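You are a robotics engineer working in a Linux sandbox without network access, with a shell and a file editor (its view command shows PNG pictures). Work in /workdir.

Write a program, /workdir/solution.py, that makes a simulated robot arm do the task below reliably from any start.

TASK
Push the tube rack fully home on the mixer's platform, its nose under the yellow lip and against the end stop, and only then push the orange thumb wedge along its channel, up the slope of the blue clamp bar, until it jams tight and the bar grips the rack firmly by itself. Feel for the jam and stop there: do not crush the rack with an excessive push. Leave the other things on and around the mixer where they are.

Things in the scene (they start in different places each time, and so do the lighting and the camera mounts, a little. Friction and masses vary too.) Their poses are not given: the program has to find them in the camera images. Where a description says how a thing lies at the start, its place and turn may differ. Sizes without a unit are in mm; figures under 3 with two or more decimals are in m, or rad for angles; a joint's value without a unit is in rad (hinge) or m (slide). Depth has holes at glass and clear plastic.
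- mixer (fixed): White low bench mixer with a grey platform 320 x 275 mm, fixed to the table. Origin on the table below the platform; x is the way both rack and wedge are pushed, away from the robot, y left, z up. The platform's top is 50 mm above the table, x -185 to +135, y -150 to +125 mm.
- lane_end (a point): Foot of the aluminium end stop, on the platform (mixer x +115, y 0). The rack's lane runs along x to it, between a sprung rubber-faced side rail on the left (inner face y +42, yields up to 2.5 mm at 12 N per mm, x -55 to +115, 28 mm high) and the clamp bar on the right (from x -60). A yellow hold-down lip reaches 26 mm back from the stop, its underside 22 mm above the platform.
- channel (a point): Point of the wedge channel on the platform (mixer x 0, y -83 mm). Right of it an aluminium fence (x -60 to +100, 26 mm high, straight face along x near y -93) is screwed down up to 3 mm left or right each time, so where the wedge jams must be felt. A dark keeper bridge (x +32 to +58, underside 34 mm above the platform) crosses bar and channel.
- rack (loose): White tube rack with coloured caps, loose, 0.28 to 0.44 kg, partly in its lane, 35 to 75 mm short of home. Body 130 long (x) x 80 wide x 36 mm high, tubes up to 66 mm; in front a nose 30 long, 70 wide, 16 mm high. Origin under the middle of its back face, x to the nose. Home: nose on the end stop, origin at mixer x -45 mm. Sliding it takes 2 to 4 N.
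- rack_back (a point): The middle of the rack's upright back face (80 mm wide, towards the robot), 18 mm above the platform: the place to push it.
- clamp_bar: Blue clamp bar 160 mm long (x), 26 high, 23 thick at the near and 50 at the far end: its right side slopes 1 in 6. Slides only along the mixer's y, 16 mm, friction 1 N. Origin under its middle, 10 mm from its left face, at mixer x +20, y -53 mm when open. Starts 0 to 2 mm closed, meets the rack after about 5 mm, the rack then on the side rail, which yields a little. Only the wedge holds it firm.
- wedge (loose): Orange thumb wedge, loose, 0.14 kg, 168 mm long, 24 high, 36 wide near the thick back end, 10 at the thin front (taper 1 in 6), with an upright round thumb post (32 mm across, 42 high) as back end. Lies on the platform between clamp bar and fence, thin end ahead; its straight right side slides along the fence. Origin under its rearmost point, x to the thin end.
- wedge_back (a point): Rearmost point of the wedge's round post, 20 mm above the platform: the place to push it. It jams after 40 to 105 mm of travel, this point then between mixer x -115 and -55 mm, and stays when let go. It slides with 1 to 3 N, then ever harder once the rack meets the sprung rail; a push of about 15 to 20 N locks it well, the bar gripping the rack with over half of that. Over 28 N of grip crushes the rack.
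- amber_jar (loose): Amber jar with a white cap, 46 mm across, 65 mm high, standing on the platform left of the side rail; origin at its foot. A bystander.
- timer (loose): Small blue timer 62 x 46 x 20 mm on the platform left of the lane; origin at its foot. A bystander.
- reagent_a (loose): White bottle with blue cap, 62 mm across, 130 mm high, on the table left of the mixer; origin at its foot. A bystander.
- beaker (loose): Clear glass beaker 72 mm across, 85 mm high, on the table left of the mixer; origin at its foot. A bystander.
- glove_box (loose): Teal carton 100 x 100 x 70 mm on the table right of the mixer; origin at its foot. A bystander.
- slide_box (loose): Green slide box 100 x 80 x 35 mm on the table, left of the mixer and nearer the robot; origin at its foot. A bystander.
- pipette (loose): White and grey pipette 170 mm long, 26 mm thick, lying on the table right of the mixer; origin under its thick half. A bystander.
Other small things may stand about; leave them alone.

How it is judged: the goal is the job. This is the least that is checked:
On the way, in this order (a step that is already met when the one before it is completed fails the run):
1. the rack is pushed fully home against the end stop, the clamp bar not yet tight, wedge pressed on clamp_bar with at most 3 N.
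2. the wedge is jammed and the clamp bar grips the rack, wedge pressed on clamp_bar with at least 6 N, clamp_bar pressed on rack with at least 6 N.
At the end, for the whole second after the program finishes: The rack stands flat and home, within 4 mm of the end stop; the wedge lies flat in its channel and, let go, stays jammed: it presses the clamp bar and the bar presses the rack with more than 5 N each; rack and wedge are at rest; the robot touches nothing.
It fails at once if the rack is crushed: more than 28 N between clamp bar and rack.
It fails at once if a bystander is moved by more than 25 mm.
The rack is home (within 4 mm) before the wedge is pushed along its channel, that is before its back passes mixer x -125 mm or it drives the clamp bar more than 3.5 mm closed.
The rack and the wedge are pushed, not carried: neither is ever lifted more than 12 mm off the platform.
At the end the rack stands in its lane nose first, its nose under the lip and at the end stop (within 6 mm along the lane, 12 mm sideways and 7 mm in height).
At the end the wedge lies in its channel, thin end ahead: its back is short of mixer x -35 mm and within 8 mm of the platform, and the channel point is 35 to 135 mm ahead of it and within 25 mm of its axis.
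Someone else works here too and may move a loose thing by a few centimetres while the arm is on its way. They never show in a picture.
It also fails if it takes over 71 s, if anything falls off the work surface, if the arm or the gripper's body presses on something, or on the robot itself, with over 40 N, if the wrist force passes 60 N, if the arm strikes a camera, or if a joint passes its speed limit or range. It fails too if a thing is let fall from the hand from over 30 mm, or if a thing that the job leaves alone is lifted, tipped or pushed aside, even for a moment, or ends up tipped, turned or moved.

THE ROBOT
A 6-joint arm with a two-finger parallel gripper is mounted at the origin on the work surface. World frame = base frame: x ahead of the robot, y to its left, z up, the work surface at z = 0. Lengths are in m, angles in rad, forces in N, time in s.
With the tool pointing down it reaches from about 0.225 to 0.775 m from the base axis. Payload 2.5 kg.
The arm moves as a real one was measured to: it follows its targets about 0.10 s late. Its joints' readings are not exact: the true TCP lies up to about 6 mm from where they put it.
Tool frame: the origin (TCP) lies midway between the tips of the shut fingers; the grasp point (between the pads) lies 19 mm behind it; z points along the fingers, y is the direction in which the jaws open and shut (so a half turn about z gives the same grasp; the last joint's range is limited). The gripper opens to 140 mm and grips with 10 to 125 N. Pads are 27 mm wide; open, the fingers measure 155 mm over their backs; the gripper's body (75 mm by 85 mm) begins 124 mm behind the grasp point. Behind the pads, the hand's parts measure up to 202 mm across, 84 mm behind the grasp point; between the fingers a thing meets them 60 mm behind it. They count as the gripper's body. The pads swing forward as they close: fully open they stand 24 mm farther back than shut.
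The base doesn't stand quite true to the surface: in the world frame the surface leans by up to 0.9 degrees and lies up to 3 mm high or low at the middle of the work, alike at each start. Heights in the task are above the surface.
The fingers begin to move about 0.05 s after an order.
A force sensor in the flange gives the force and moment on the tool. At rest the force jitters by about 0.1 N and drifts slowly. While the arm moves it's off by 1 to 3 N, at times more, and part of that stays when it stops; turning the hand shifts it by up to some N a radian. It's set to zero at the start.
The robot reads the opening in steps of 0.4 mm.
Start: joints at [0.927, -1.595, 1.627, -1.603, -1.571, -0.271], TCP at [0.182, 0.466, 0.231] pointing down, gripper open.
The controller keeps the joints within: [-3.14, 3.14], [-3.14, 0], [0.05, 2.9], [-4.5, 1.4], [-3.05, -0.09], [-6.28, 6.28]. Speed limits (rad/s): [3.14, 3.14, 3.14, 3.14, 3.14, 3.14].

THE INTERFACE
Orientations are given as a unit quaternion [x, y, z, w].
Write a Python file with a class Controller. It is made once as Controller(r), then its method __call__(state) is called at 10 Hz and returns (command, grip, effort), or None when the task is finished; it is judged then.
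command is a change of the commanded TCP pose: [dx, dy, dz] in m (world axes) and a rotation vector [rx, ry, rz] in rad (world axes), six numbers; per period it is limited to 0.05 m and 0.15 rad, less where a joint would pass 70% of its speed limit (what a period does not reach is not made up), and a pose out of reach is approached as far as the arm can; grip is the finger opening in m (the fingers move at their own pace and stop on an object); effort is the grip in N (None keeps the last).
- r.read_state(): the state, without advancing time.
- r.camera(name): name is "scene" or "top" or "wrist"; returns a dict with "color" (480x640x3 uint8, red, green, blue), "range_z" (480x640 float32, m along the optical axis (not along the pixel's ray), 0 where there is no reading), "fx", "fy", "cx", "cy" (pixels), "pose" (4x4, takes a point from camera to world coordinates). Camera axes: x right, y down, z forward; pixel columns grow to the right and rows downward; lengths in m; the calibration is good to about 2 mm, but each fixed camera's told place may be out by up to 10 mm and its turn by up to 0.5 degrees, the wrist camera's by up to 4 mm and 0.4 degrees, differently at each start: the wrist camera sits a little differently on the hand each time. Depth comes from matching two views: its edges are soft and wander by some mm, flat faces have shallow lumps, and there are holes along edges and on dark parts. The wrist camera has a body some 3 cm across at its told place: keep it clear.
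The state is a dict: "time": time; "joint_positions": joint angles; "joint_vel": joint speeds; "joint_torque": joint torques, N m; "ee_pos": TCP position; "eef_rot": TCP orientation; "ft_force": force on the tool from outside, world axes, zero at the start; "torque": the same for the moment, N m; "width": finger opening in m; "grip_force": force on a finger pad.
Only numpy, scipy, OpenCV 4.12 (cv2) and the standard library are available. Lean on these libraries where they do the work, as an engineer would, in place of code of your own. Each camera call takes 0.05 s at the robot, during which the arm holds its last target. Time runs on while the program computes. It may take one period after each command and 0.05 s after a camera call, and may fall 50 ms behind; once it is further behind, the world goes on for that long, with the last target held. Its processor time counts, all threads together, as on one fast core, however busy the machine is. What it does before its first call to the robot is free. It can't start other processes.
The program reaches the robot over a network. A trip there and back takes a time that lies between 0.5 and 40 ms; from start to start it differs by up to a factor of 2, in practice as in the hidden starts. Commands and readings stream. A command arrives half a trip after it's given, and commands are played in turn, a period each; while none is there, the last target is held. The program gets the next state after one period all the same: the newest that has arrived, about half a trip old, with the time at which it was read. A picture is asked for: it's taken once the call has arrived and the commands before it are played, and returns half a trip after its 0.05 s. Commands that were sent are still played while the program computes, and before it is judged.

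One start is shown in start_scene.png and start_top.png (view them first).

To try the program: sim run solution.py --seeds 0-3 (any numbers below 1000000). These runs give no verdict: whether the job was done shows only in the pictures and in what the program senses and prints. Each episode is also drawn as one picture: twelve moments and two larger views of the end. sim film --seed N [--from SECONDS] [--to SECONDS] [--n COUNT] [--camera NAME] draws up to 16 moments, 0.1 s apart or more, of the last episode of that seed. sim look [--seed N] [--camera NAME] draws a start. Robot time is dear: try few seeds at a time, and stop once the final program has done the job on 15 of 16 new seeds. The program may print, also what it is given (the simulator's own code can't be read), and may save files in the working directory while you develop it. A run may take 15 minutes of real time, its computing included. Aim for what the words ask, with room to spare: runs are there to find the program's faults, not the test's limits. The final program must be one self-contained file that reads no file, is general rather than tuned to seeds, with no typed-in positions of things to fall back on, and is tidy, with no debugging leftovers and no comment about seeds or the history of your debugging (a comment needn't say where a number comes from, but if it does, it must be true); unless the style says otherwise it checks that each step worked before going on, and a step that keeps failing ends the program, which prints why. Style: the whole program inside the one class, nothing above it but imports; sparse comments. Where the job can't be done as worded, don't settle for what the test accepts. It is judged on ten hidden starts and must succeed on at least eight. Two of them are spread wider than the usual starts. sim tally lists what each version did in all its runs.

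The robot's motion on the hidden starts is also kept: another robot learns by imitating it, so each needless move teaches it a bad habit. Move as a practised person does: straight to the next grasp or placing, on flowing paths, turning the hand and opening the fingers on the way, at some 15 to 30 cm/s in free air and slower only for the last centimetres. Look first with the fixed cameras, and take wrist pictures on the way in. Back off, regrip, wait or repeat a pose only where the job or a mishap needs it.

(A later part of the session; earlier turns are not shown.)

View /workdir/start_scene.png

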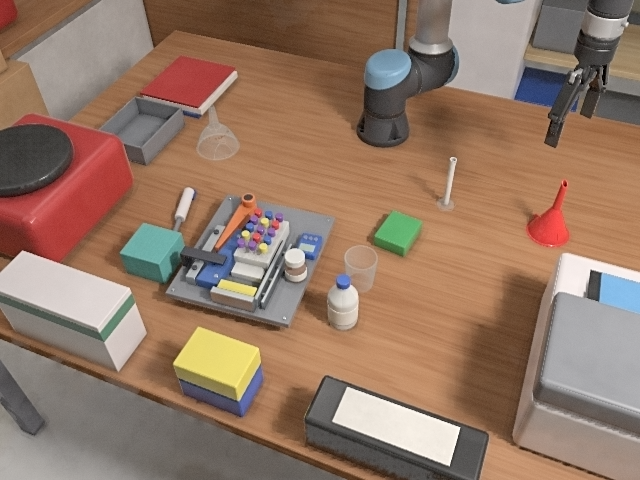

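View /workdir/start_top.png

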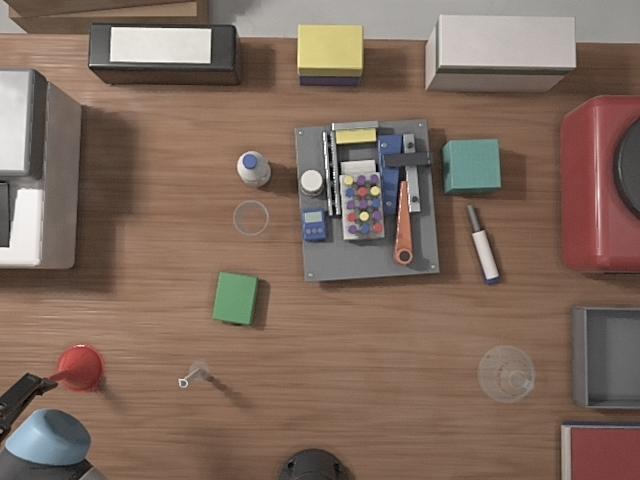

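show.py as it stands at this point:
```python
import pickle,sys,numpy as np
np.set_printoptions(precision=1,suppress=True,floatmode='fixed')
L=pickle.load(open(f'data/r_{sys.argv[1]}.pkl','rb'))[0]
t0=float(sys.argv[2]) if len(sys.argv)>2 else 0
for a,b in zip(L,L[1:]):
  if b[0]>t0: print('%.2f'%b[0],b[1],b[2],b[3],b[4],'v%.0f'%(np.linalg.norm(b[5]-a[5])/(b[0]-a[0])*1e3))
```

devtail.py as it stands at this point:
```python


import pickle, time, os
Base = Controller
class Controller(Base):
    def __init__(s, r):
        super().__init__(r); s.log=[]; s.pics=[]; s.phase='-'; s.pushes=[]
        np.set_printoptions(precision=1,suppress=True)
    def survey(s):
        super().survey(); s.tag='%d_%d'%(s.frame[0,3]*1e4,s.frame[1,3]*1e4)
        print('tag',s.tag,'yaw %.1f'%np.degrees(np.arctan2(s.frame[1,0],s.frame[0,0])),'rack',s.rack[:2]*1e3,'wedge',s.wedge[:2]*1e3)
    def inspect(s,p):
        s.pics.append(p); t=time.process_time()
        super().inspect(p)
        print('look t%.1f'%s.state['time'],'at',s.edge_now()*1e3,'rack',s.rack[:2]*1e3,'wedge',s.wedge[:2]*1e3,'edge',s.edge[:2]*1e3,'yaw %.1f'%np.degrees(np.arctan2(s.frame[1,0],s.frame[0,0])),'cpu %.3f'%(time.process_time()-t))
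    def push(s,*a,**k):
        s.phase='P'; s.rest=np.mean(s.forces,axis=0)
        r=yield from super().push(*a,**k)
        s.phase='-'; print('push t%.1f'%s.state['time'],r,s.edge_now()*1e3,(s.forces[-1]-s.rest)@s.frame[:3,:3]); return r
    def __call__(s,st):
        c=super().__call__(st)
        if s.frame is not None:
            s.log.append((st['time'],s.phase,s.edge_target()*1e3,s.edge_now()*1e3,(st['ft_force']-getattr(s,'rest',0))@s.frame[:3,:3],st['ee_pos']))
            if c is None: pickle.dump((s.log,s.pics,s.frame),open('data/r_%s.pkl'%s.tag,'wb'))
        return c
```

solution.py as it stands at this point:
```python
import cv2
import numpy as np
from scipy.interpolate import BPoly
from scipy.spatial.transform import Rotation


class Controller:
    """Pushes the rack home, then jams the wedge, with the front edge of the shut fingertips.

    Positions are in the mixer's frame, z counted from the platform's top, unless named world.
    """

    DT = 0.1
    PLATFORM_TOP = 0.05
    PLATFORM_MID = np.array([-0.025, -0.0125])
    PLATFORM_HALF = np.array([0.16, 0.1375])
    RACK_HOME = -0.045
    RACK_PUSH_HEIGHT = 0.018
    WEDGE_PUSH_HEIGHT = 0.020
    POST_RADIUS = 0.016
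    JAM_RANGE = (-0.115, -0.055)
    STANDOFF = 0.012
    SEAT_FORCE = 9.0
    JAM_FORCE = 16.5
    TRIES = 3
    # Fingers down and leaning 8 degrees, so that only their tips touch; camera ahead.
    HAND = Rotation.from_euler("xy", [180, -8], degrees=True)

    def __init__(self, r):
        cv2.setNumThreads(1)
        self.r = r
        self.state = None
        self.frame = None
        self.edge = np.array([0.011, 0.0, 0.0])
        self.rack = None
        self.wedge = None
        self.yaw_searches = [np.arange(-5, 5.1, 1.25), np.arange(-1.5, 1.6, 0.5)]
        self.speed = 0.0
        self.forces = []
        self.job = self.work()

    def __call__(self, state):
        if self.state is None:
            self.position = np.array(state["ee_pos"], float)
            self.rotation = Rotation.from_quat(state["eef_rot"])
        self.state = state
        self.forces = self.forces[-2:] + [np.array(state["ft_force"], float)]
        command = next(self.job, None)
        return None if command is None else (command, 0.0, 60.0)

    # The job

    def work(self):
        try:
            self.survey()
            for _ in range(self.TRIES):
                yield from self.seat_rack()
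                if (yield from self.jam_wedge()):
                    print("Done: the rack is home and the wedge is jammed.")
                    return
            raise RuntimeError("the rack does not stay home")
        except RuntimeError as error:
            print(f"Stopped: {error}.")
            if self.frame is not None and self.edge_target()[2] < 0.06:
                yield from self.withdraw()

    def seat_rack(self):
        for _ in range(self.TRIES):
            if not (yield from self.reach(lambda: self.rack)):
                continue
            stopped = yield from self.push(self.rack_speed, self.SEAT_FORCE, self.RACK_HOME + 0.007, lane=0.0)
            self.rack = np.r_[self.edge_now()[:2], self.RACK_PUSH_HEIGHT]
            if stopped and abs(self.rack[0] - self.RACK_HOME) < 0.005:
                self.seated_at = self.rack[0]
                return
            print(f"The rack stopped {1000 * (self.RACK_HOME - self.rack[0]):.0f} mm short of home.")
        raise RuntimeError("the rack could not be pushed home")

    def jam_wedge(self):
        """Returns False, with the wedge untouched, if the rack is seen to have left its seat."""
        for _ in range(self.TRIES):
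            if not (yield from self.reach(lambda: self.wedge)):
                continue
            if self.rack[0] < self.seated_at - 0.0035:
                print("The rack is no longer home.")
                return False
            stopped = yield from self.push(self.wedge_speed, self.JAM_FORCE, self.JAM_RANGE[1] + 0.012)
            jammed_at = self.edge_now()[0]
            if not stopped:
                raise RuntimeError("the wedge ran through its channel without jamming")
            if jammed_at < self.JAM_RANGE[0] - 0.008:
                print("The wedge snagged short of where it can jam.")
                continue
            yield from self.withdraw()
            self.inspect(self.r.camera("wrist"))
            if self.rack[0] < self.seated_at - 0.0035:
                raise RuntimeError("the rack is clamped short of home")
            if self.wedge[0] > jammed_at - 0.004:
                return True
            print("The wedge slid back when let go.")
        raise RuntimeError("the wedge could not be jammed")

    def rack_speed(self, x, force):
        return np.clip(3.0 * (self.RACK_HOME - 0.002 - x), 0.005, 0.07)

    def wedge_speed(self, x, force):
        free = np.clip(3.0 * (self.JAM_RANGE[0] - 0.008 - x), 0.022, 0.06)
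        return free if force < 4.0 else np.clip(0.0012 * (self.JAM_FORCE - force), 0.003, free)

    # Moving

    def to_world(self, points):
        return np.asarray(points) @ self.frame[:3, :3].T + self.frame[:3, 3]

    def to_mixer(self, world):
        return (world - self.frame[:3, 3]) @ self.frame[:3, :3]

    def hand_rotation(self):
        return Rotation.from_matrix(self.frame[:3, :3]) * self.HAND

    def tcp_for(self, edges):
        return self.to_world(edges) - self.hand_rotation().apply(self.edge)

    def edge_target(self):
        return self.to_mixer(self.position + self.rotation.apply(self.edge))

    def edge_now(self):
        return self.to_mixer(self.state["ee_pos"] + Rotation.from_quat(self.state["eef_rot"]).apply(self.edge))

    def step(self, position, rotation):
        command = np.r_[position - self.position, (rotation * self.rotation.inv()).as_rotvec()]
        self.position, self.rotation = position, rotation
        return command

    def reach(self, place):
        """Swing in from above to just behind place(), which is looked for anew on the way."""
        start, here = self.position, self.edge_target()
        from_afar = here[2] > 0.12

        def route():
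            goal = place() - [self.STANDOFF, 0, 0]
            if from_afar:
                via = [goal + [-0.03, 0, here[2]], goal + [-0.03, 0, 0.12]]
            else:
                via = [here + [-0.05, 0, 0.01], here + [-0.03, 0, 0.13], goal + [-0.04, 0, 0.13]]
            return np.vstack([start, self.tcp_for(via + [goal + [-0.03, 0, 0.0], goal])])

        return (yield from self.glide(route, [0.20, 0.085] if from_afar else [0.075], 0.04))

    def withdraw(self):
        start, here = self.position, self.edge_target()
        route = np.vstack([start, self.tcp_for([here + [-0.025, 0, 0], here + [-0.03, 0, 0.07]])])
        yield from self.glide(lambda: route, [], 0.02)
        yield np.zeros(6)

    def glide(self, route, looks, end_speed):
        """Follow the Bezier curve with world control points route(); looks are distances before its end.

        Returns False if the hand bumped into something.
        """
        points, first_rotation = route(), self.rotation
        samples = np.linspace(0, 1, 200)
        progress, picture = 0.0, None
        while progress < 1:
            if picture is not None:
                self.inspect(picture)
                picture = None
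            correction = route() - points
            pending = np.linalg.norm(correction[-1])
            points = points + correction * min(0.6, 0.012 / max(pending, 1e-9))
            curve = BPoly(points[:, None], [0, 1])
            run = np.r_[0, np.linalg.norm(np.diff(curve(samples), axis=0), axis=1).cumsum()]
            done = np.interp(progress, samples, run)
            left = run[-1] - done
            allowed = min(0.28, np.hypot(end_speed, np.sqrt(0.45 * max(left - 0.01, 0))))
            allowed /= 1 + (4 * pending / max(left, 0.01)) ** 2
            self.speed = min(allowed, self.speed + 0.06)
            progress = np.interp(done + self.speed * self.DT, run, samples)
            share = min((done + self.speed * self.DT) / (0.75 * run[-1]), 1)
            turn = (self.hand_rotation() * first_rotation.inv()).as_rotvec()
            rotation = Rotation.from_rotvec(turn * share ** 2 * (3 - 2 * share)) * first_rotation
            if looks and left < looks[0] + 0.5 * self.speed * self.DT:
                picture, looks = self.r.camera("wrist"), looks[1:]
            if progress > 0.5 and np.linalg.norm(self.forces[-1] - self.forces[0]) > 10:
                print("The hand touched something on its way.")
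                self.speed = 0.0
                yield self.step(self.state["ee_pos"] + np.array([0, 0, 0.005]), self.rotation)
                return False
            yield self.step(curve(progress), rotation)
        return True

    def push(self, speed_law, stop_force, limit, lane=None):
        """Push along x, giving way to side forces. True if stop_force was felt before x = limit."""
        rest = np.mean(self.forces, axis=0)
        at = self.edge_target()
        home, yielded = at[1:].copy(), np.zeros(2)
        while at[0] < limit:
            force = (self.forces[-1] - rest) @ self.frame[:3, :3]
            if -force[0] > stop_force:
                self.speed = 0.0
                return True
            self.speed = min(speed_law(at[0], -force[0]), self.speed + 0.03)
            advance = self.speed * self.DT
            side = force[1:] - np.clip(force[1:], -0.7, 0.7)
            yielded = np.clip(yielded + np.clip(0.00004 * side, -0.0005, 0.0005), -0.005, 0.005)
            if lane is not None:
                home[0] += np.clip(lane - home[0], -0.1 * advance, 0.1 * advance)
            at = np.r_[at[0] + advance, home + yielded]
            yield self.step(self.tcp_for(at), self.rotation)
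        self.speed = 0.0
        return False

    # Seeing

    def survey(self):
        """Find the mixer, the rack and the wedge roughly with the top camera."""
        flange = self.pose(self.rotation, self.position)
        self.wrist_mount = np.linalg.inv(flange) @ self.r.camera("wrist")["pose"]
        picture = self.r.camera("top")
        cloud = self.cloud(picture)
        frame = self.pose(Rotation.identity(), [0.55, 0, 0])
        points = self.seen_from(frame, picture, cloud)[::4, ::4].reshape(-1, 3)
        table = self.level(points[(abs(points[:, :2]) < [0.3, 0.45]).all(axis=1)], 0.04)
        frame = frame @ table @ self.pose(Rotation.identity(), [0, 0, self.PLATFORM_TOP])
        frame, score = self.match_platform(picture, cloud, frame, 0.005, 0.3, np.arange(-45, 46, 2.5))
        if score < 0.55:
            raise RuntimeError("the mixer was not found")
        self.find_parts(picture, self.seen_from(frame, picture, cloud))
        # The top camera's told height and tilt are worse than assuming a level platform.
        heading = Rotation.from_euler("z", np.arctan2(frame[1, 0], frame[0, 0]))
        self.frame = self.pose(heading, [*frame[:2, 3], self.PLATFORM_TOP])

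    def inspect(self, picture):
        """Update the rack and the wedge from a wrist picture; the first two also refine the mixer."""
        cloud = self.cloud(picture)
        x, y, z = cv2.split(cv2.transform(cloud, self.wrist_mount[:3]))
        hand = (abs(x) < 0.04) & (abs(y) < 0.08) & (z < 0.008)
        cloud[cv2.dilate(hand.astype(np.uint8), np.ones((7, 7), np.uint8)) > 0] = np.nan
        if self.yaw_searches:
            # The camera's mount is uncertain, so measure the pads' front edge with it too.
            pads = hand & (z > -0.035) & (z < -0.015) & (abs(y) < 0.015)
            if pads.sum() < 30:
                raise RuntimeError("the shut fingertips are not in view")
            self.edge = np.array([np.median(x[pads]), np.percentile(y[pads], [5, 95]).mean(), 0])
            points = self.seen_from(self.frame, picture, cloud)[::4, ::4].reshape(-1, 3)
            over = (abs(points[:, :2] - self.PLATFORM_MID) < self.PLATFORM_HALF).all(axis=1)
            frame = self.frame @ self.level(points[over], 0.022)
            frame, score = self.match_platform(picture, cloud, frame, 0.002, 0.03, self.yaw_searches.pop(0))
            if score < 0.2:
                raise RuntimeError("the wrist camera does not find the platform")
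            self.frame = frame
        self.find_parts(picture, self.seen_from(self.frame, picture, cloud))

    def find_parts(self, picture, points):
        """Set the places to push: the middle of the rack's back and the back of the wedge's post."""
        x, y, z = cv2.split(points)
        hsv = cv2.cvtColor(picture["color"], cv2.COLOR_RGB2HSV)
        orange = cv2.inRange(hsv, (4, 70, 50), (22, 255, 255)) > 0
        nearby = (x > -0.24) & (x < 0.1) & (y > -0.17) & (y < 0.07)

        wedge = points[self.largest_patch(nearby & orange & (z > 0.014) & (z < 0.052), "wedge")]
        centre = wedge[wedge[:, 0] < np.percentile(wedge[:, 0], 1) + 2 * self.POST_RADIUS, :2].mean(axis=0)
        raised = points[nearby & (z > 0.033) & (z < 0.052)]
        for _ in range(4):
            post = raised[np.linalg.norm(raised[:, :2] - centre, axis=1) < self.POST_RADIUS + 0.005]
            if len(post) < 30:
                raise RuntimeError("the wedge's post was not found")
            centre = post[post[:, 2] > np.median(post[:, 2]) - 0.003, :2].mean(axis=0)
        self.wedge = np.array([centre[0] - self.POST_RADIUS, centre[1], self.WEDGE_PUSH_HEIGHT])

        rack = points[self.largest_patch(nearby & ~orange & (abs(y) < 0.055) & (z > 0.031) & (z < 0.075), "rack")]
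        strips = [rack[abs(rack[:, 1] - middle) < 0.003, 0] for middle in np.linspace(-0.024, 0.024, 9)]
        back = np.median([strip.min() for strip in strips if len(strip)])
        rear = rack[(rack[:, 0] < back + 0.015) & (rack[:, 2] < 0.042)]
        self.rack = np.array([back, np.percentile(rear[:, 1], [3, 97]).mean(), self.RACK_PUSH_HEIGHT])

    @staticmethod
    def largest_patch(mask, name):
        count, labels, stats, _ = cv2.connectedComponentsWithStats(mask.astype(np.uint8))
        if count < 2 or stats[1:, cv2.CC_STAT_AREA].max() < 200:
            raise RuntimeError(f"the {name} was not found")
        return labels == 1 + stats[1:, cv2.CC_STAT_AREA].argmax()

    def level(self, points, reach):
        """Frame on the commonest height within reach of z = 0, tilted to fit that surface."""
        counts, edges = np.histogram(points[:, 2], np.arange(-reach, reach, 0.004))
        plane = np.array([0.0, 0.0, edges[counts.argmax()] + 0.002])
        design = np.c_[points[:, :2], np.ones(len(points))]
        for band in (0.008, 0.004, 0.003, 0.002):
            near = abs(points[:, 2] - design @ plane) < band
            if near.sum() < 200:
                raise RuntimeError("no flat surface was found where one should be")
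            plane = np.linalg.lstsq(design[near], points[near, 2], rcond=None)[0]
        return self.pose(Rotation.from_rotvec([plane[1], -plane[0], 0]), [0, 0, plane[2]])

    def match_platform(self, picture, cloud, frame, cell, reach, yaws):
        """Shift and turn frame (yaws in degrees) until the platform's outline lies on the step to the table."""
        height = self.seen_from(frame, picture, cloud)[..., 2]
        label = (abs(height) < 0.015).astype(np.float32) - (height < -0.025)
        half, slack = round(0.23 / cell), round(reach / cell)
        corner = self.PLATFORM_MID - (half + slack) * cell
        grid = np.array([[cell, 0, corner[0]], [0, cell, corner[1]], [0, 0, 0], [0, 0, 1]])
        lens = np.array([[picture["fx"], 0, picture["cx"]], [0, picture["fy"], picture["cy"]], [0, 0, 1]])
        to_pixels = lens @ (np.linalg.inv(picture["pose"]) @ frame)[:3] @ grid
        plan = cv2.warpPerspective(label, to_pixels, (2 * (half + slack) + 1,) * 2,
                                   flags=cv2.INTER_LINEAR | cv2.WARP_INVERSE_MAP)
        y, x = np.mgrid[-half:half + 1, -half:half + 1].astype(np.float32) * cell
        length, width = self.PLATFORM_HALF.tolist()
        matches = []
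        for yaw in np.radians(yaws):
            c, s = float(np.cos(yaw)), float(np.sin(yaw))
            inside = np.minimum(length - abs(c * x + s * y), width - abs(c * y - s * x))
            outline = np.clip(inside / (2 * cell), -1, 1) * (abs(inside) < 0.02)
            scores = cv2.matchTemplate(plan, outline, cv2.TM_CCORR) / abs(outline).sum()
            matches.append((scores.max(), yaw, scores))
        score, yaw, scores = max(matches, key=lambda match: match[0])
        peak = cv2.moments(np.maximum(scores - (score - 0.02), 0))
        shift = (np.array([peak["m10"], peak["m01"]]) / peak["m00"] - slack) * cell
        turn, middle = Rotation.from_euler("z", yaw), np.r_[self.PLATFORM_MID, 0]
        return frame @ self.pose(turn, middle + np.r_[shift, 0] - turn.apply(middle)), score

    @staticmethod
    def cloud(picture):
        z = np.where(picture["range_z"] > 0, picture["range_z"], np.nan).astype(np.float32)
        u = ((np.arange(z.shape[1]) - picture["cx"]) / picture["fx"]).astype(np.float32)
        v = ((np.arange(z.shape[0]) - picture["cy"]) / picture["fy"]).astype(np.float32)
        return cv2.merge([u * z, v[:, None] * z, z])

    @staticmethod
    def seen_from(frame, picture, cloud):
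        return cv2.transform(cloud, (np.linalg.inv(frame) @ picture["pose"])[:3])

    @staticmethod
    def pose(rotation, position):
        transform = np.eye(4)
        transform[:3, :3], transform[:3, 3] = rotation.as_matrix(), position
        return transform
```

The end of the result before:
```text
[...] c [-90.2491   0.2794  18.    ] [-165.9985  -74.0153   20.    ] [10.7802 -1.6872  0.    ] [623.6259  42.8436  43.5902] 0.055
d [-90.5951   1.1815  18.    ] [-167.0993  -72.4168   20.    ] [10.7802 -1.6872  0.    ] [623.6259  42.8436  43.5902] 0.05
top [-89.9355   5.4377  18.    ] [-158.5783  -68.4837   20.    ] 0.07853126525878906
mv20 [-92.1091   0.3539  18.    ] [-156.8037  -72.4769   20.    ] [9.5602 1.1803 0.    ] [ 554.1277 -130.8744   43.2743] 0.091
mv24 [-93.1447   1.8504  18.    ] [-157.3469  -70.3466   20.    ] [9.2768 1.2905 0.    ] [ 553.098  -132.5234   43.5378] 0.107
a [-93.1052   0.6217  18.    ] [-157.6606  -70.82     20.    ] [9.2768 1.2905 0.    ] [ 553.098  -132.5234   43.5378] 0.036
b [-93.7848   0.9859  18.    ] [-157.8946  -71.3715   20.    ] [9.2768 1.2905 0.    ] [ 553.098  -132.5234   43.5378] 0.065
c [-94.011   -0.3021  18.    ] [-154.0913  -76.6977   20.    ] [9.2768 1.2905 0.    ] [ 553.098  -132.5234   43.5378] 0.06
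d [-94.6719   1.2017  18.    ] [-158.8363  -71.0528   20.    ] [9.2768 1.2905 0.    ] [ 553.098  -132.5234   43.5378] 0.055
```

```bash
cd /workdir; cat solution.py devtail.py > dev.py; sim run dev.py --seeds 1-2
```

```text
seed 1: ran (12.97 s)
  peaks (forces smoothed over 0.04 s; joint_speed as a share of its limit): {'wrist_N': 17.26, 'joint_speed': 0.23}
  printed:
    tag 6241_505 yaw 15.0 rack [-85.9   1.7] wedge [-166.6  -71.8]
    look t2.1 at [-158.4   97.7  155.2] rack [-88.6   0.8] wedge [-164.7  -72.9] edge [10.9 -1.2] yaw 15.0 cpu 0.127
    look t2.5 at [-130.6   19.4   94.7] rack [-88.    1.1] wedge [-165.8  -72.1] edge [10.8 -1.7] yaw 16.0 cpu 0.073
    push t5.4 True [-45.4  -0.2  18.2] [-12.7   0.    7.6]
    look t6.5 at [-178.5  -56.7   84.9] rack [-47.3   1.8] wedge [-166.8  -72.1] edge [10.8 -1.7] yaw 16.0 cpu 0.026
    push t11.2 True [-89.3 -72.6  20.2] [-16.8  -1.    1.9]
    The hand touched something on its way.
    look t11.6 at [-95.2 -72.4  28.8] rack [-47.5   1.6] wedge [-79.2 -75.3] edge [10.8 -1.7] yaw 16.0 cpu 0.040
    Done: the rack is home and the wedge is jammed.
seed 2: ran (12.57 s)
  peaks (forces smoothed over 0.04 s; joint_speed as a share of its limit): {'wrist_N': 17.13, 'joint_speed': 0.26}
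  printed:
    tag 5673_-1350 yaw -12.5 rack [-89.9   5.2] wedge [-157.6  -69.1]
    look t2.3 at [-184.    90.5  156.7] rack [-93.1   1.4] wedge [-157.7  -70.8] edge [9.5 0.9] yaw -12.5 cpu 0.123
    look t2.9 at [-137.5   12.6   86. ] rack [-93.3   1. ] wedge [-157.4  -71.4] edge [9.1 0.9] yaw -12.5 cpu 0.098
    push t5.7 True [-46.   -0.1  18.1] [-12.4   0.3   8.2]
    look t6.7 at [-173.9  -57.5   82.3] rack [-46.2   1.5] wedge [-158.5  -71.4] edge [9.1 0.9] yaw -12.5 cpu 0.040
    push t10.8 True [-99.9 -71.7  20.2] [-16.7  -1.1   1.9]
    The hand touched something on its way.
    look t11.2 at [-105.8  -71.7   28.9] rack [-46.8   2.8] wedge [-88.3 -72.2] edge [9.1 0.9] yaw -12.5 cpu 0.040
    Done: the rack is home and the wedge is jammed.
seed 1 drawn, picture: /workdir/pics/film_6_1.png
seed 2 drawn, picture: /workdir/pics/film_6_2.png
2 run
```

```bash
cd /workdir; python3 show.py 6241_505; python3 show.py 5673_-1350 8.5
```

View /workdir/pics/film_6_1.png

```text
0.22 - [-307.0  507.2  181.7] [-312.6  523.1  181.2] [ 0.0  0.9 -0.5] v6
0.32 - [-300.9  490.2  182.2] [-310.5  517.1  181.3] [-0.1  1.4  0.4] v63
0.42 - [-292.7  467.4  182.8] [-306.3  505.6  181.7] [-0.2  1.8  0.1] v122
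0.52 - [-283.1  440.7  183.3] [-300.1  488.4  182.2] [-0.9  2.2  0.5] v182
0.62 - [-273.3  413.8  183.7] [-291.8  465.8  182.8] [-0.9  1.9 -0.4] v238
0.72 - [-263.6  386.9  183.9] [-282.4  439.9  183.4] [-0.1  0.3 -1.3] v273
0.82 - [-253.8  359.9  183.8] [-272.6  413.1  183.8] [-0.8  1.0 -0.6] v280
0.92 - [-244.0  332.8  183.6] [-262.9  386.2  183.9] [-2.0  0.6 -0.5] v280
1.02 - [-234.2  305.7  183.0] [-253.1  359.2  183.9] [-1.7 -0.6  0.6] v280
1.12 - [-224.6  278.5  182.0] [-243.3  332.1  183.6] [-3.0 -0.0 -0.4] v280
1.22 - [-215.0  251.3  180.6] [-233.6  305.0  182.9] [-2.7  0.3 -0.2] v280
1.32 - [-205.4  224.1  178.6] [-223.9  277.9  181.9] [-3.3 -0.1  1.2] v280
1.42 - [-196.0  197.1  175.9] [-214.3  250.7  180.5] [-2.9  0.0 -0.3] v280
1.52 - [-186.6  170.2  172.4] [-204.8  223.6  178.4] [-4.3 -0.3  0.3] v280
1.62 - [-177.4  143.6  167.8] [-195.3  196.6  175.7] [-5.1  2.3 -1.2] v280
1.72 - [-168.2  117.5  161.7] [-186.0  169.8  172.1] [-5.8  0.5 -0.5] v280
1.82 - [-159.1   91.9  153.7] [-176.7  143.2  167.5] [-4.9  1.6  0.6] v280
1.92 - [-150.3   67.5  143.0] [-167.5  117.1  161.3] [-5.4  1.0  0.8] v280
2.08 - [-144.6   51.5  132.0] [-158.4   97.7  155.2] [-5.6  2.7  0.5] v201
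2.17 - [-138.3   32.0  115.8] [-150.8   76.0  145.6] [-4.2  2.6 -0.0] v248
2.27 - [-133.0   18.4   98.4] [-144.0   52.0  131.4] [-4.0  0.2  0.9] v286
2.38 - [-128.6    9.9   80.9] [-138.0   32.7  115.2] [-5.2  0.6  0.7] v259
2.54 - [-123.9    6.3   64.5] [-130.6   19.4   94.7] [-5.9  1.8  1.6] v155
2.64 - [-120.5    3.2   50.5] [-127.0   12.3   79.9] [-4.9  0.8  0.4] v168
2.74 - [-117.0    1.9   38.7] [-123.7    6.7   64.4] [-6.0 -0.2  0.7] v168
2.84 - [-113.3    1.3   29.5] [-120.4    3.5   50.5] [-5.4  0.2 -0.2] v146
2.94 - [-109.4    1.1   23.3] [-116.9    2.0   38.8] [-6.3  0.5 -0.0] v123
3.04 - [-106.1    1.1   20.1] [-113.2    1.4   29.8] [-5.8  0.2 -0.9] v98
3.14 - [-102.5    1.1   18.3] [-109.5    1.2   23.7] [-5.5  0.8 -0.5] v72
3.24 - [-100.0    1.1   18.0] [-106.0    1.1   20.3] [-5.6  0.9 -0.9] v49
3.34 P [-93.0   0.4  18.0] [-102.7    1.1   18.5] [-0.4 -0.0 -0.1] v38
3.44 P [-86.0   0.0  18.0] [-99.0   1.0  18.1] [-0.6 -0.3  0.9] v37
3.54 P [-79.0  -0.0  18.0] [-92.7   0.4  18.1] [-0.7 -0.1 -0.6] v64
3.64 P [-72.0  -0.0  18.0] [-85.9   0.0  18.0] [-1.5 -0.5  0.4] v68
3.74 P [-65.0  -0.0  18.0] [-78.9  -0.1  18.0] [-0.9 -0.1  1.3] v70
3.84 P [-59.6  -0.0  18.1] [-71.9  -0.1  18.0] [-1.6  0.0  1.3] v70
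3.94 P [-55.8  -0.0  18.1] [-65.2  -0.1  18.1] [-1.6 -0.3  0.7] v67
4.04 P [-53.2   0.0  18.1] [-59.9  -0.1  18.1] [-1.3  0.4  1.5] v53
4.14 P [-51.3  -0.0  18.1] [-56.0  -0.1  18.2] [-1.1  0.0  1.9] v38
4.24 P [-50.0  -0.0  18.2] [-53.3  -0.1  18.1] [-1.4 -0.2  1.7] v27
4.34 P [-49.1  -0.0  18.2] [-51.4  -0.0  18.2] [-1.7 -0.1  1.6] v19
4.44 P [-48.5   0.0  18.2] [-50.1  -0.1  18.2] [-1.7 -0.4  1.4] v13
4.54 P [-48.0   0.0  18.3] [-49.2  -0.0  18.2] [-1.5 -0.3  1.1] v9
4.64 P [-47.5  -0.0  18.3] [-48.6  -0.0  18.2] [-1.5 -0.4  1.3] v7
4.74 P [-47.0  -0.0  18.3] [-48.1  -0.0  18.3] [-1.2 -0.4  1.0] v5
4.84 P [-46.5  -0.0  18.3] [-47.6  -0.0  18.2] [-1.3 -0.3  1.0] v5
4.94 P [-46.0  -0.0  18.3] [-47.1  -0.0  18.3] [-1.1 -0.3  1.0] v5
5.04 P [-45.5   0.0  18.3] [-46.6  -0.0  18.3] [-1.4 -0.2  1.2] v5
5.14 P [-45.0  -0.0  18.4] [-46.1  -0.0  18.3] [-1.1 -0.4  1.2] v5
5.24 P [-44.5   0.0  18.5] [-45.8  -0.0  18.2] [-5.0  0.3  3.2] v3
5.34 P [-44.0  -0.0  18.7] [-45.6  -0.1  18.2] [-9.0  0.3  5.8] v2
5.44 - [-49.7  -0.0  20.5] [-45.4  -0.2  18.2] [-12.7   0.0   7.6] v2
5.54 - [-59.4  -0.3  27.4] [-46.0  -0.1  18.6] [ 0.4 -0.3 -0.8] v8
5.64 - [-70.7  -1.6  41.3] [-51.0  -0.0  21.4] [ 1.7 -0.2 -0.9] v57
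5.74 - [-84.0  -5.3  61.0] [-60.3  -0.4  28.9] [ 0.7  0.4 -1.1] v120
5.84 - [-101.1  -12.7   81.7] [-71.5  -2.1  42.8] [ 1.1  0.0 -0.8] v180
5.94 - [-121.7  -23.1   96.8] [-85.1  -6.4  61.8] [ 0.7  0.2 -0.7] v237
6.04 - [-143.3  -34.9  102.2] [-102.1  -13.9   81.4] [ 1.1 -0.4  1.2] v270
6.14 - [-162.7  -46.2   98.0] [-122.2  -24.2   95.5] [1.4 0.7 1.6] v267
6.24 - [-177.4  -55.4   87.1] [-143.1  -35.7  100.7] [0.5 0.7 2.3] v244
6.34 - [-186.8  -62.1   73.1] [-161.9  -46.5   96.7] [-0.7 -0.1  0.6] v221
6.51 - [-192.1  -66.6   58.9] [-178.5  -56.7   84.9] [ 1.5 -0.1  2.0] v137
6.61 - [-193.5  -69.4   45.9] [-186.1  -62.1   72.6] [-0.1 -0.1  0.1] v154
6.71 - [-192.2  -70.9   35.3] [-191.3  -66.4   58.7] [-1.4 -1.2  1.6] v154
6.81 - [-189.2  -71.7   27.6] [-192.9  -69.2   46.1] [ 0.2  0.2 -0.4] v131
6.91 - [-185.8  -72.0   23.1] [-191.8  -70.8   35.6] [-0.5 -0.2 -0.1] v106
7.01 - [-182.5  -72.1   20.8] [-189.1  -71.6   28.1] [-0.3 -0.4  0.2] v80
7.11 - [-178.8  -72.1   20.0] [-185.8  -71.9   23.4] [-0.1  0.5  0.6] v57
7.21 P [-172.8  -72.1   20.0] [-182.4  -72.0   21.1] [-0.2 -0.3 -0.2] v41
7.31 P [-166.8  -72.1   20.0] [-178.3  -72.1   20.2] [-0.5 -0.2  0.3] v43
7.41 P [-160.8  -72.1   20.0] [-172.6  -72.1   20.0] [-0.3 -0.5  0.2] v56
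7.51 P [-154.8  -72.1   20.0] [-166.7  -72.1   20.0] [-0.9 -0.5  0.3] v59
7.61 P [-148.8  -72.1   20.0] [-160.7  -72.1   20.0] [-0.5  0.0 -0.3] v60
7.71 P [-142.8  -72.1   20.0] [-154.7  -72.1   20.0] [-0.2 -0.2  0.5] v60
7.81 P [-136.8  -72.1   20.0] [-148.7  -72.1   20.0] [-0.5  0.2  0.7] v60
7.91 P [-132.7  -72.1   20.0] [-142.7  -72.1   20.0] [-0.6 -0.3  0.5] v60
8.01 P [-129.8  -72.1   20.0] [-137.1  -72.1   20.0] [-0.3  0.2  0.6] v56
8.11 P [-127.6  -72.1   20.0] [-132.9  -72.1   20.0] [-0.2 -0.1  0.4] v42
8.21 P [-125.4  -72.1   20.0] [-129.9  -72.1   20.0] [-0.2  0.3 -0.1] v30
8.31 P [-123.2  -72.1   20.0] [-127.6  -72.1   20.0] [-1.4 -0.4  0.7] v23
8.41 P [-121.0  -72.1   20.0] [-125.4  -72.2   20.0] [-0.9 -0.5  0.6] v22
8.51 P [-118.8  -72.1   20.0] [-123.2  -72.2   20.0] [-1.0 -0.7  0.5] v22
8.61 P [-116.6  -72.1   20.0] [-121.0  -72.2   20.0] [-1.0 -0.2  0.3] v22
8.71 P [-114.4  -72.1   20.0] [-118.8  -72.2   20.0] [-1.1 -0.9  0.3] v22
8.81 P [-112.2  -72.1   20.0] [-116.7  -72.2   20.0] [-0.7 -0.6  0.1] v22
8.91 P [-110.0  -72.1   20.0] [-114.5  -72.2   20.0] [-1.4 -0.8 -0.3] v22
9.01 P [-107.8  -72.1   20.0] [-112.2  -72.2   20.0] [-1.0 -0.7 -0.5] v22
9.11 P [-105.6  -72.1   20.0] [-110.1  -72.2   19.9] [-1.8 -1.2  0.3] v21
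9.21 P [-103.4  -72.1   20.0] [-107.9  -72.2   19.9] [-1.5 -0.9  0.8] v22
9.31 P [-101.2  -72.1   20.0] [-105.7  -72.3   20.0] [-1.3 -0.6  0.1] v22
9.41 P [-99.0 -72.1  20.0] [-103.5  -72.3   20.0] [-1.5 -0.6  0.0] v22
9.51 P [-96.8 -72.1  20.0] [-101.3  -72.3   20.0] [-1.8 -1.2  0.4] v22
9.61 P [-94.6 -72.1  20.0] [-99.1 -72.3  20.0] [-1.8 -0.7  0.6] v22
9.71 P [-93.1 -72.1  20.1] [-97.1 -72.3  19.9] [-4.4 -0.9  2.1] v20
9.81 P [-92.2 -72.2  20.2] [-95.3 -72.4  19.9] [-8.3 -1.1  4.5] v18
9.91 P [-91.5 -72.2  20.4] [-94.1 -72.5  19.9] [-10.8  -0.7   4.9] v13
10.01 P [-90.9 -72.2  20.5] [-93.3 -72.5  19.9] [-11.8  -0.9   4.5] v8
10.11 P [-90.4 -72.2  20.7] [-92.7 -72.5  20.0] [-12.6  -1.0   4.3] v6
10.21 P [-90.0 -72.2  20.8] [-92.2 -72.5  20.0] [-12.6  -1.3   3.4] v4
10.31 P [-89.6 -72.2  20.9] [-91.9 -72.5  20.1] [-13.0  -1.4   2.5] v4
10.41 P [-89.2 -72.3  20.9] [-91.5 -72.5  20.1] [-13.5  -1.4   2.4] v4
10.51 P [-88.9 -72.3  21.0] [-91.2 -72.5  20.1] [-13.7  -1.4   2.4] v3
10.61 P [-88.6 -72.3  21.0] [-90.9 -72.5  20.1] [-14.2  -1.1   2.0] v3
10.71 P [-88.3 -72.3  21.1] [-90.6 -72.5  20.1] [-14.7  -1.2   1.9] v3
10.81 P [-88.0 -72.3  21.1] [-90.3 -72.6  20.1] [-15.4  -1.1   1.9] v2
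10.91 P [-87.7 -72.4  21.2] [-90.1 -72.6  20.2] [-15.3  -1.1   1.9] v3
11.01 P [-87.4 -72.4  21.2] [-89.8 -72.6  20.2] [-16.1  -1.0   1.7] v2
11.11 P [-87.1 -72.4  21.3] [-89.6 -72.6  20.2] [-16.2  -0.8   1.8] v2
11.21 - [-92.9 -72.4  22.3] [-89.3 -72.6  20.2] [-16.8  -1.0   1.9] v2
11.31 - [-102.1  -72.4   29.8] [-89.9 -72.5  20.5] [-3.9 -0.8 -3.3] v7
11.41 - [-94.2 -72.2  28.4] [-94.1 -72.3  23.4] [ 1.7 -0.2 -1.8] v51
11.51 - [-94.2 -72.2  28.4] [-98.7 -72.4  28.4] [-0.6 -0.5  0.2] v68
11.61 - [-94.2 -72.2  28.4] [-95.2 -72.4  28.8] [ 0.6 -0.0 -0.4] v36
8.52 P [-120.2  -71.4   20.0] [-124.6  -71.4   20.0] [-1.0 -0.7  0.5] v22
8.62 P [-118.0  -71.4   20.0] [-122.5  -71.5   20.0] [-1.4 -0.9 -0.3] v22
8.72 P [-115.8  -71.4   20.0] [-120.3  -71.5   19.9] [-1.4 -0.6 -0.2] v22
8.82 P [-113.6  -71.4   20.0] [-118.1  -71.5   19.9] [-1.2 -0.9  0.4] v22
8.92 P [-111.4  -71.4   20.0] [-115.9  -71.5   20.0] [-1.8 -0.8  0.3] v22
9.02 P [-109.2  -71.4   20.0] [-113.7  -71.5   20.0] [-2.2 -0.9  0.7] v22
9.12 P [-107.0  -71.4   20.0] [-111.5  -71.5   20.0] [-1.9 -0.7  1.0] v22
9.22 P [-104.8  -71.4   20.0] [-109.3  -71.5   20.0] [-1.7 -0.8 -0.0] v22
9.32 P [-103.5  -71.4   20.1] [-107.3  -71.6   19.9] [-5.5 -1.1  2.6] v20
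9.42 P [-102.6  -71.4   20.3] [-105.5  -71.6   19.9] [-9.4 -0.7  5.6] v18
9.52 P [-102.0  -71.4   20.5] [-104.4  -71.6   19.9] [-11.4  -0.8   6.5] v12
9.62 P [-101.5  -71.4   20.7] [-103.7  -71.6   19.9] [-12.3  -0.8   5.5] v7
9.72 P [-101.0  -71.5   20.9] [-103.2  -71.6   20.0] [-12.1  -1.0   4.5] v5
9.82 P [-100.5  -71.5   21.0] [-102.8  -71.6   20.1] [-12.8  -1.2   2.6] v4
9.92 P [-100.1  -71.5   21.0] [-102.4  -71.6   20.1] [-13.0  -1.6   2.1] v4
10.02 P [-99.8 -71.5  21.1] [-102.0  -71.6   20.1] [-13.7  -1.4   2.1] v4
10.12 P [-99.5 -71.6  21.1] [-101.7  -71.6   20.2] [-14.0  -1.3   1.9] v3
10.22 P [-99.2 -71.6  21.2] [-101.4  -71.6   20.2] [-14.6  -1.1   2.2] v3
10.32 P [-98.9 -71.6  21.2] [-101.1  -71.7   20.2] [-14.8  -1.0   1.7] v3
10.42 P [-98.6 -71.6  21.3] [-100.9  -71.7   20.2] [-15.5  -1.0   2.1] v2
10.52 P [-98.3 -71.6  21.3] [-100.6  -71.7   20.2] [-15.7  -1.0   1.7] v2
10.62 P [-98.0 -71.6  21.4] [-100.4  -71.7   20.2] [-16.2  -1.1   1.8] v2
10.72 P [-97.7 -71.6  21.4] [-100.1  -71.7   20.2] [-16.4  -0.6   1.8] v2
10.82 - [-103.5  -71.6   22.5] [-99.9 -71.7  20.2] [-16.7  -1.1   1.9] v2
10.92 - [-112.7  -71.6   30.0] [-100.5  -71.6   20.6] [-3.5 -0.7 -2.8] v7
11.02 - [-104.8  -71.6   28.6] [-104.7  -71.6   23.6] [ 0.9 -0.0 -0.6] v52
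11.12 - [-104.8  -71.6   28.6] [-109.3  -71.6   28.6] [-1.6  0.4  0.9] v68
11.22 - [-104.8  -71.6   28.6] [-105.8  -71.7   28.9] [0.6 0.3 0.3] v35
```

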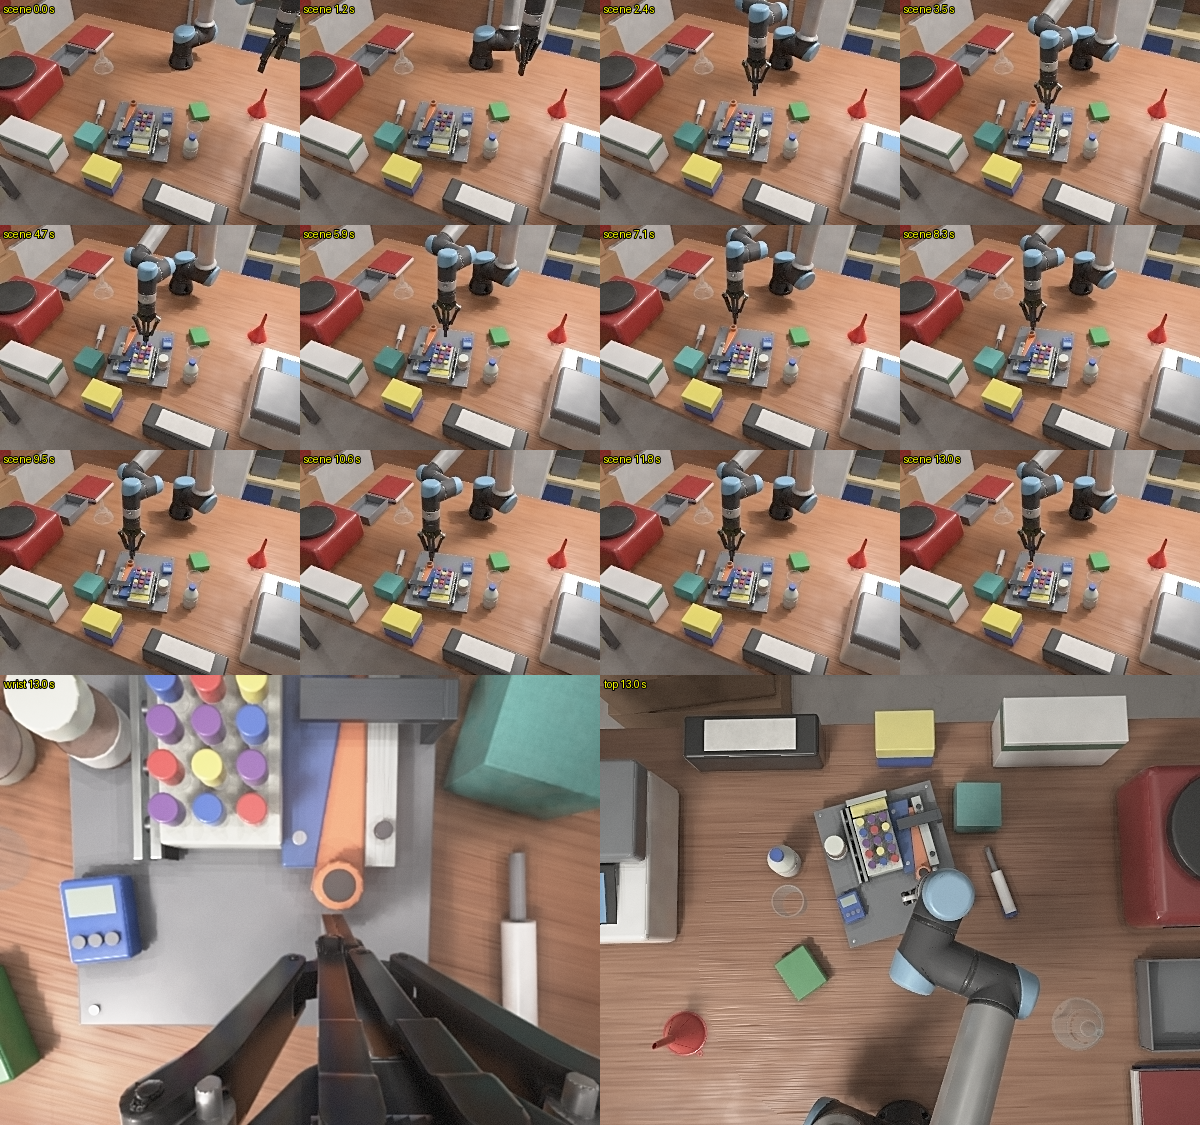

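```bash
cd /workdir; python3 - <<'E'
s=open('solution.py').read()
def rep(a,b):
    global s
    assert s.count(a)==1,a
    s=s.replace(a,b)
rep('''    JAM_FORCE = 16.5
''','''    JAM_FORCE = 16.0
    # With a 1 in 6 taper and a 12 N/mm rail, each mm of wedge travel adds 2 N of grip at most.
    MAX_SQUEEZE_TRAVEL = 0.009
''')
rep('''    JAM_RANGE = (-0.115, -0.055)
''','''    JAM_RANGE = (-0.115, -0.055)
    RACK_LINE = (0.0, 0.0)
    WEDGE_LINE = (-0.077, -0.069)
''')
rep('''        self.wedge = None
''','''        self.wedge = None
        self.seated_at = None
        self.squeeze_from = None
        self.wrist_mount = None
''')
rep('''        self.state = None
        self.frame''','''        self.state = None
        self.position = None
        self.rotation = None
        self.frame''')
rep("self.push(self.rack_speed, self.SEAT_FORCE, self.RACK_HOME + 0.007, lane=0.0)","self.push(self.rack_speed, self.RACK_LINE, self.RACK_HOME, self.RACK_HOME + 0.008)")
rep("abs(self.rack[0] - self.RACK_HOME) < 0.005","abs(self.rack[0] - self.RACK_HOME) < 0.006")
rep("            stopped = yield from self.push(self.wedge_speed, self.JAM_FORCE, self.JAM_RANGE[1] + 0.012)",
"            self.squeeze_from = None\n            stopped = yield from self.push(self.wedge_speed, self.WEDGE_LINE, self.JAM_RANGE[0], self.JAM_RANGE[1] + 0.015)")
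a=s.index("    def rack_speed");b=s.index("    # Moving")
s=s[:a]+'''    def rack_speed(self, x, force):
        if force > self.SEAT_FORCE:
            return 0.0
        return np.clip(4.0 * (self.RACK_HOME - 0.001 - x), 0.007, 0.08)

    def wedge_speed(self, x, force):
        free = np.clip(4.0 * (self.JAM_RANGE[0] - 0.008 - x), 0.024, 0.07)
        if force < 4.0:
            self.squeeze_from = None
            return free
        if force > 6.0 and self.squeeze_from is None:
            self.squeeze_from = self.edge_now()[0]
        squeezed = 0.0 if self.squeeze_from is None else self.edge_now()[0] - self.squeeze_from
        if force > self.JAM_FORCE or (force > 11.0 and squeezed > self.MAX_SQUEEZE_TRAVEL):
            return 0.0
        return np.clip(0.0013 * (self.JAM_FORCE - force), 0.004, 0.024)

'''+s[b:]
rep("via = [here + [-0.05, 0, 0.01], here + [-0.03, 0, 0.13], goal + [-0.04, 0, 0.13]]","via = [here + [-0.05, 0, 0.0], here + [-0.04, 0, 0.09], goal + [-0.04, 0, 0.10]]")
rep("[0.075], 0.04))","[0.06], 0.04, guarded=True))")
rep("[here + [-0.025, 0, 0], here + [-0.03, 0, 0.07]]","[here + [-0.02, 0, 0], here + [-0.03, 0, 0.01], here + [-0.03, 0, 0.05]]")
rep("self.glide(lambda: route, [], 0.02)","self.glide(lambda: route, [], 0.02, guarded=False)")
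rep("def glide(self, route, looks, end_speed):","def glide(self, route, looks, end_speed, guarded):")
rep("if progress > 0.5 and","if guarded and progress > 0.5 and")
a=s.index("    def push(");b=s.index("    # Seeing")
s=s[:a]+'''    def push(self, speed_law, line, in_line_by, limit):
        """Push along x, steering into the y range line by x = in_line_by and giving way to side forces.

        Returns True when speed_law(x, force) calls a stop, False on passing x = limit first.
        """
        rest = np.mean(self.forces, axis=0)
        x, y, z = self.edge_target()
        given = np.zeros(2)
        while x < limit:
            force = (self.forces[-1] - rest) @ self.frame[:3, :3]
            self.speed = min(speed_law(x, -force[0]), self.speed + 0.03)
            if self.speed == 0:
                return True
            advance = self.speed * self.DT
            y += (np.clip(y, *line) - y) * advance / max(in_line_by - x, 0.015)
            x += advance
            side = force[1:] - np.clip(force[1:], -0.7, 0.7)
            given = np.clip(given + np.clip(0.00005 * side, -0.0005, 0.0005), -0.006, 0.006)
            yield self.step(self.tcp_for([x, y + given[0], z + given[1]]), self.rotation)
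        self.speed = 0.0
        return False

'''+s[b:]
open('solution.py','w').write(s)
s=open('devtail.py').read()
rep("@s.frame[:3,:3]); return r","@s.frame[:3,:3], 'sq',s.squeeze_from and round((s.edge_now()[0]-s.squeeze_from)*1e3,1)); return r")
open('devtail.py','w').write(s)
E
cat solution.py devtail.py > dev.py; sim run dev.py --seeds 3-8
```

```text
seed 3: ran (12.77 s)
  peaks (forces smoothed over 0.04 s; joint_speed as a share of its limit): {'wrist_N': 16.09, 'joint_speed': 0.3}
  printed:
    tag 5485_-1358 yaw 2.5 rack [-92.3   0.4] wedge [-164.   -71.4]
    look t2.4 at [-162.2   97.4  153.1] rack [-95.8   2.3] wedge [-163.9  -72.4] edge [12.6 -0.2] yaw 3.8 cpu 0.122
    look t2.9 at [-136.4   17.7   85.3] rack [-96.4   0.9] wedge [-164.2  -72. ] edge [12.7 -1.7] yaw 3.8 cpu 0.107
    push t5.2 True [-45.6  -0.   18.2] [-9.5  1.2  6.7] sq None
    look t6.3 at [-181.9  -58.7   64.9] rack [-46.7   2.3] wedge [-165.7  -72.7] edge [12.7 -1.7] yaw 3.8 cpu 0.047
    push t10.1 True [-91.  -73.1  20.2] [-16.1  -0.5   1.5] sq 4.1
    look t11.4 at [-118.7  -73.    71.1] rack [-47.6   2.4] wedge [-92.  -74.5] edge [12.7 -1.7] yaw 3.8 cpu 0.056
    Done: the rack is home and the wedge is jammed.
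seed 4: ran (12.79 s)
  peaks (forces smoothed over 0.04 s; joint_speed as a share of its limit): {'wrist_N': 18.57, 'joint_speed': 0.22}
  printed:
    tag 6179_-346 yaw -15.0 rack [-85.9  -0.3] wedge [-156.7  -77.6]
    look t2.1 at [-203.9   70.3  162.4] rack [-87.8   3.6] wedge [-158.5  -72.7] edge [13.4  0.6] yaw -12.5 cpu 0.129
    look t2.6 at [-132.9   13.3   83.6] rack [-88.2   1.3] wedge [-158.6  -72.8] edge [13.3 -0.4] yaw -12.5 cpu 0.134
    push t5.0 True [-45.2   0.2  18. ] [-15.2  -0.2  10.6] sq None
    look t6.0 at [-177.9  -59.9   64. ] rack [-46.4   2.7] wedge [-160.1  -72.9] edge [13.3 -0.4] yaw -12.5 cpu 0.038
    push t10.1 True [-87.  -73.1  20.1] [-16.5  -0.8   1.7] sq 5.9
    look t11.4 at [-114.6  -73.2   71.4] rack [-46.9   3.3] wedge [-87.5 -74.6] edge [13.3 -0.4] yaw -12.5 cpu 0.040
    Done: the rack is home and the wedge is jammed.
seed 5: ran (12.28 s)
  peaks (forces smoothed over 0.04 s; joint_speed as a share of its limit): {'wrist_N': 16.52, 'joint_speed': 0.24}
  printed:
    tag 5844_-544 yaw -7.5 rack [-81.   1.] wedge [-154.3  -74.3]
    look t2.2 at [-171.1   74.9  153.3] rack [-81.1   2.5] wedge [-153.4  -71.9] edge [15.4 -0.2] yaw -6.2 cpu 0.082
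    look t2.6 at [-127.6   14.5   91.2] rack [-82.    0.4] wedge [-154.8  -72.9] edge [15.4  0.8] yaw -5.7 cpu 0.106
    push t4.7 True [-46.4   0.   18. ] [-9.3  0.2  6.9] sq None
    look t5.7 at [-176.4  -61.3   62. ] rack [-47.5   1.8] wedge [-155.9  -72.8] edge [15.4  0.8] yaw -5.7 cpu 0.037
    push t9.6 True [-88.8 -73.3  20.2] [-16.4  -1.3   2. ] sq 5.1
    look t10.9 at [-116.4  -73.3   71.5] rack [-47.4   2.2] wedge [-89.8 -74.5] edge [15.4  0.8] yaw -5.7 cpu 0.036
    Done: the rack is home and the wedge is jammed.
seed 6: ran (12.48 s)
  peaks (forces smoothed over 0.04 s; joint_speed as a share of its limit): {'wrist_N': 16.19, 'joint_speed': 0.23}
  printed:
    tag 6245_-534 yaw -2.5 rack [-79.5   1.6] wedge [-167.2  -70.8]
    look t2.3 at [-169.1   68.   149.6] rack [-80.3   2.1] wedge [-164.4  -69.8] edge [12.4  2. ] yaw -2.5 cpu 0.113
    look t2.8 at [-126.1   14.8   90.9] rack [-80.9   0.7] wedge [-164.1  -70.6] edge [12.3  1.9] yaw -2.5 cpu 0.094
    push t5.0 True [-44.3   0.   18. ] [-11.2   0.1   7.3] sq None
    look t6.1 at [-181.8  -57.8   64.5] rack [-46.5   2. ] wedge [-165.5  -71.1] edge [12.3  1.9] yaw -2.5 cpu 0.037
    push t9.8 True [-95.3 -71.6  20.2] [-16.2  -0.9   1.7] sq 6.3
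    look t11.1 at [-123.   -71.5   71.4] rack [-46.9   2.3] wedge [-96.8 -73. ] edge [12.3  1.9] yaw -2.5 cpu 0.040
    Done: the rack is home and the wedge is jammed.
seed 7: ran (11.97 s)
  peaks (forces smoothed over 0.04 s; joint_speed as a share of its limit): {'wrist_N': 16.27, 'joint_speed': 0.25}
  printed:
    tag 6069_1004 yaw -10.0 rack [-100.7   -3.7] wedge [-160.9  -76.7]
    look t1.7 at [-207.4   61.6  162.5] rack [-101.4    1.1] wedge [-160.1  -69.9] edge [12.7 -0.4] yaw -7.5 cpu 0.074
    look t2.2 at [-145.5    7.8   84.4] rack [-102.2    0.4] wedge [-159.8  -69.9] edge [12.5 -0. ] yaw -7.5 cpu 0.086
    push t4.8 True [-44.    0.1  18.2] [-10.3  -0.5   7.5] sq None
    look t5.9 at [-179.   -57.7   63.5] rack [-47.    1.8] wedge [-161.2  -70.2] edge [12.5 -0. ] yaw -7.5 cpu 0.052
    push t9.3 True [-103.7  -70.4   20.1] [-16.2  -1.1   1.8] sq 6.2
    look t10.6 at [-131.4  -70.4   71.3] rack [-46.9   3.1] wedge [-105.7  -71.5] edge [12.5 -0. ] yaw -7.5 cpu 0.048
    Done: the rack is home and the wedge is jammed.
seed 8: ran (12.57 s)
  peaks (forces smoothed over 0.04 s; joint_speed as a share of its limit): {'wrist_N': 15.99, 'joint_speed': 0.24}
  printed:
    tag 5862_791 yaw 7.5 rack [-109.7   -1.6] wedge [-156.6  -79. ]
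    look t1.8 at [-184.5   93.6  162.4] rack [-111.6    1.8] wedge [-159.9  -72.1] edge [11.8 -0.3] yaw 10.0 cpu 0.103
    look t2.4 at [-152.6   12.2   89.4] rack [-111.8    0.5] wedge [-159.4  -72.9] edge [11.8 -0.3] yaw 10.0 cpu 0.093
    push t5.0 True [-44.9  -0.   18.4] [-10.1   0.6   7.1] sq None
    look t6.0 at [-178.8  -60.3   63.6] rack [-46.9   1.8] wedge [-160.1  -73.2] edge [11.8 -0.3] yaw 10.0 cpu 0.033
    push t9.9 True [-87.7 -73.5  20.2] [-16.4  -1.1   2.1] sq 5.0
    look t11.2 at [-115.5  -73.4   71.3] rack [-47.2   2.6] wedge [-89.5 -74.6] edge [11.8 -0.3] yaw 10.0 cpu 0.040
    Done: the rack is home and the wedge is jammed.
seed 3 drawn, picture: /workdir/pics/film_12_3.png
seed 4 drawn, picture: /workdir/pics/film_12_4.png
seed 5 drawn, picture: /workdir/pics/film_12_5.png
seed 6 drawn, picture: /workdir/pics/film_12_6.png
seed 7 drawn, picture: /workdir/pics/film_12_7.png
seed 8 drawn, picture: /workdir/pics/film_12_8.png
6 run
```

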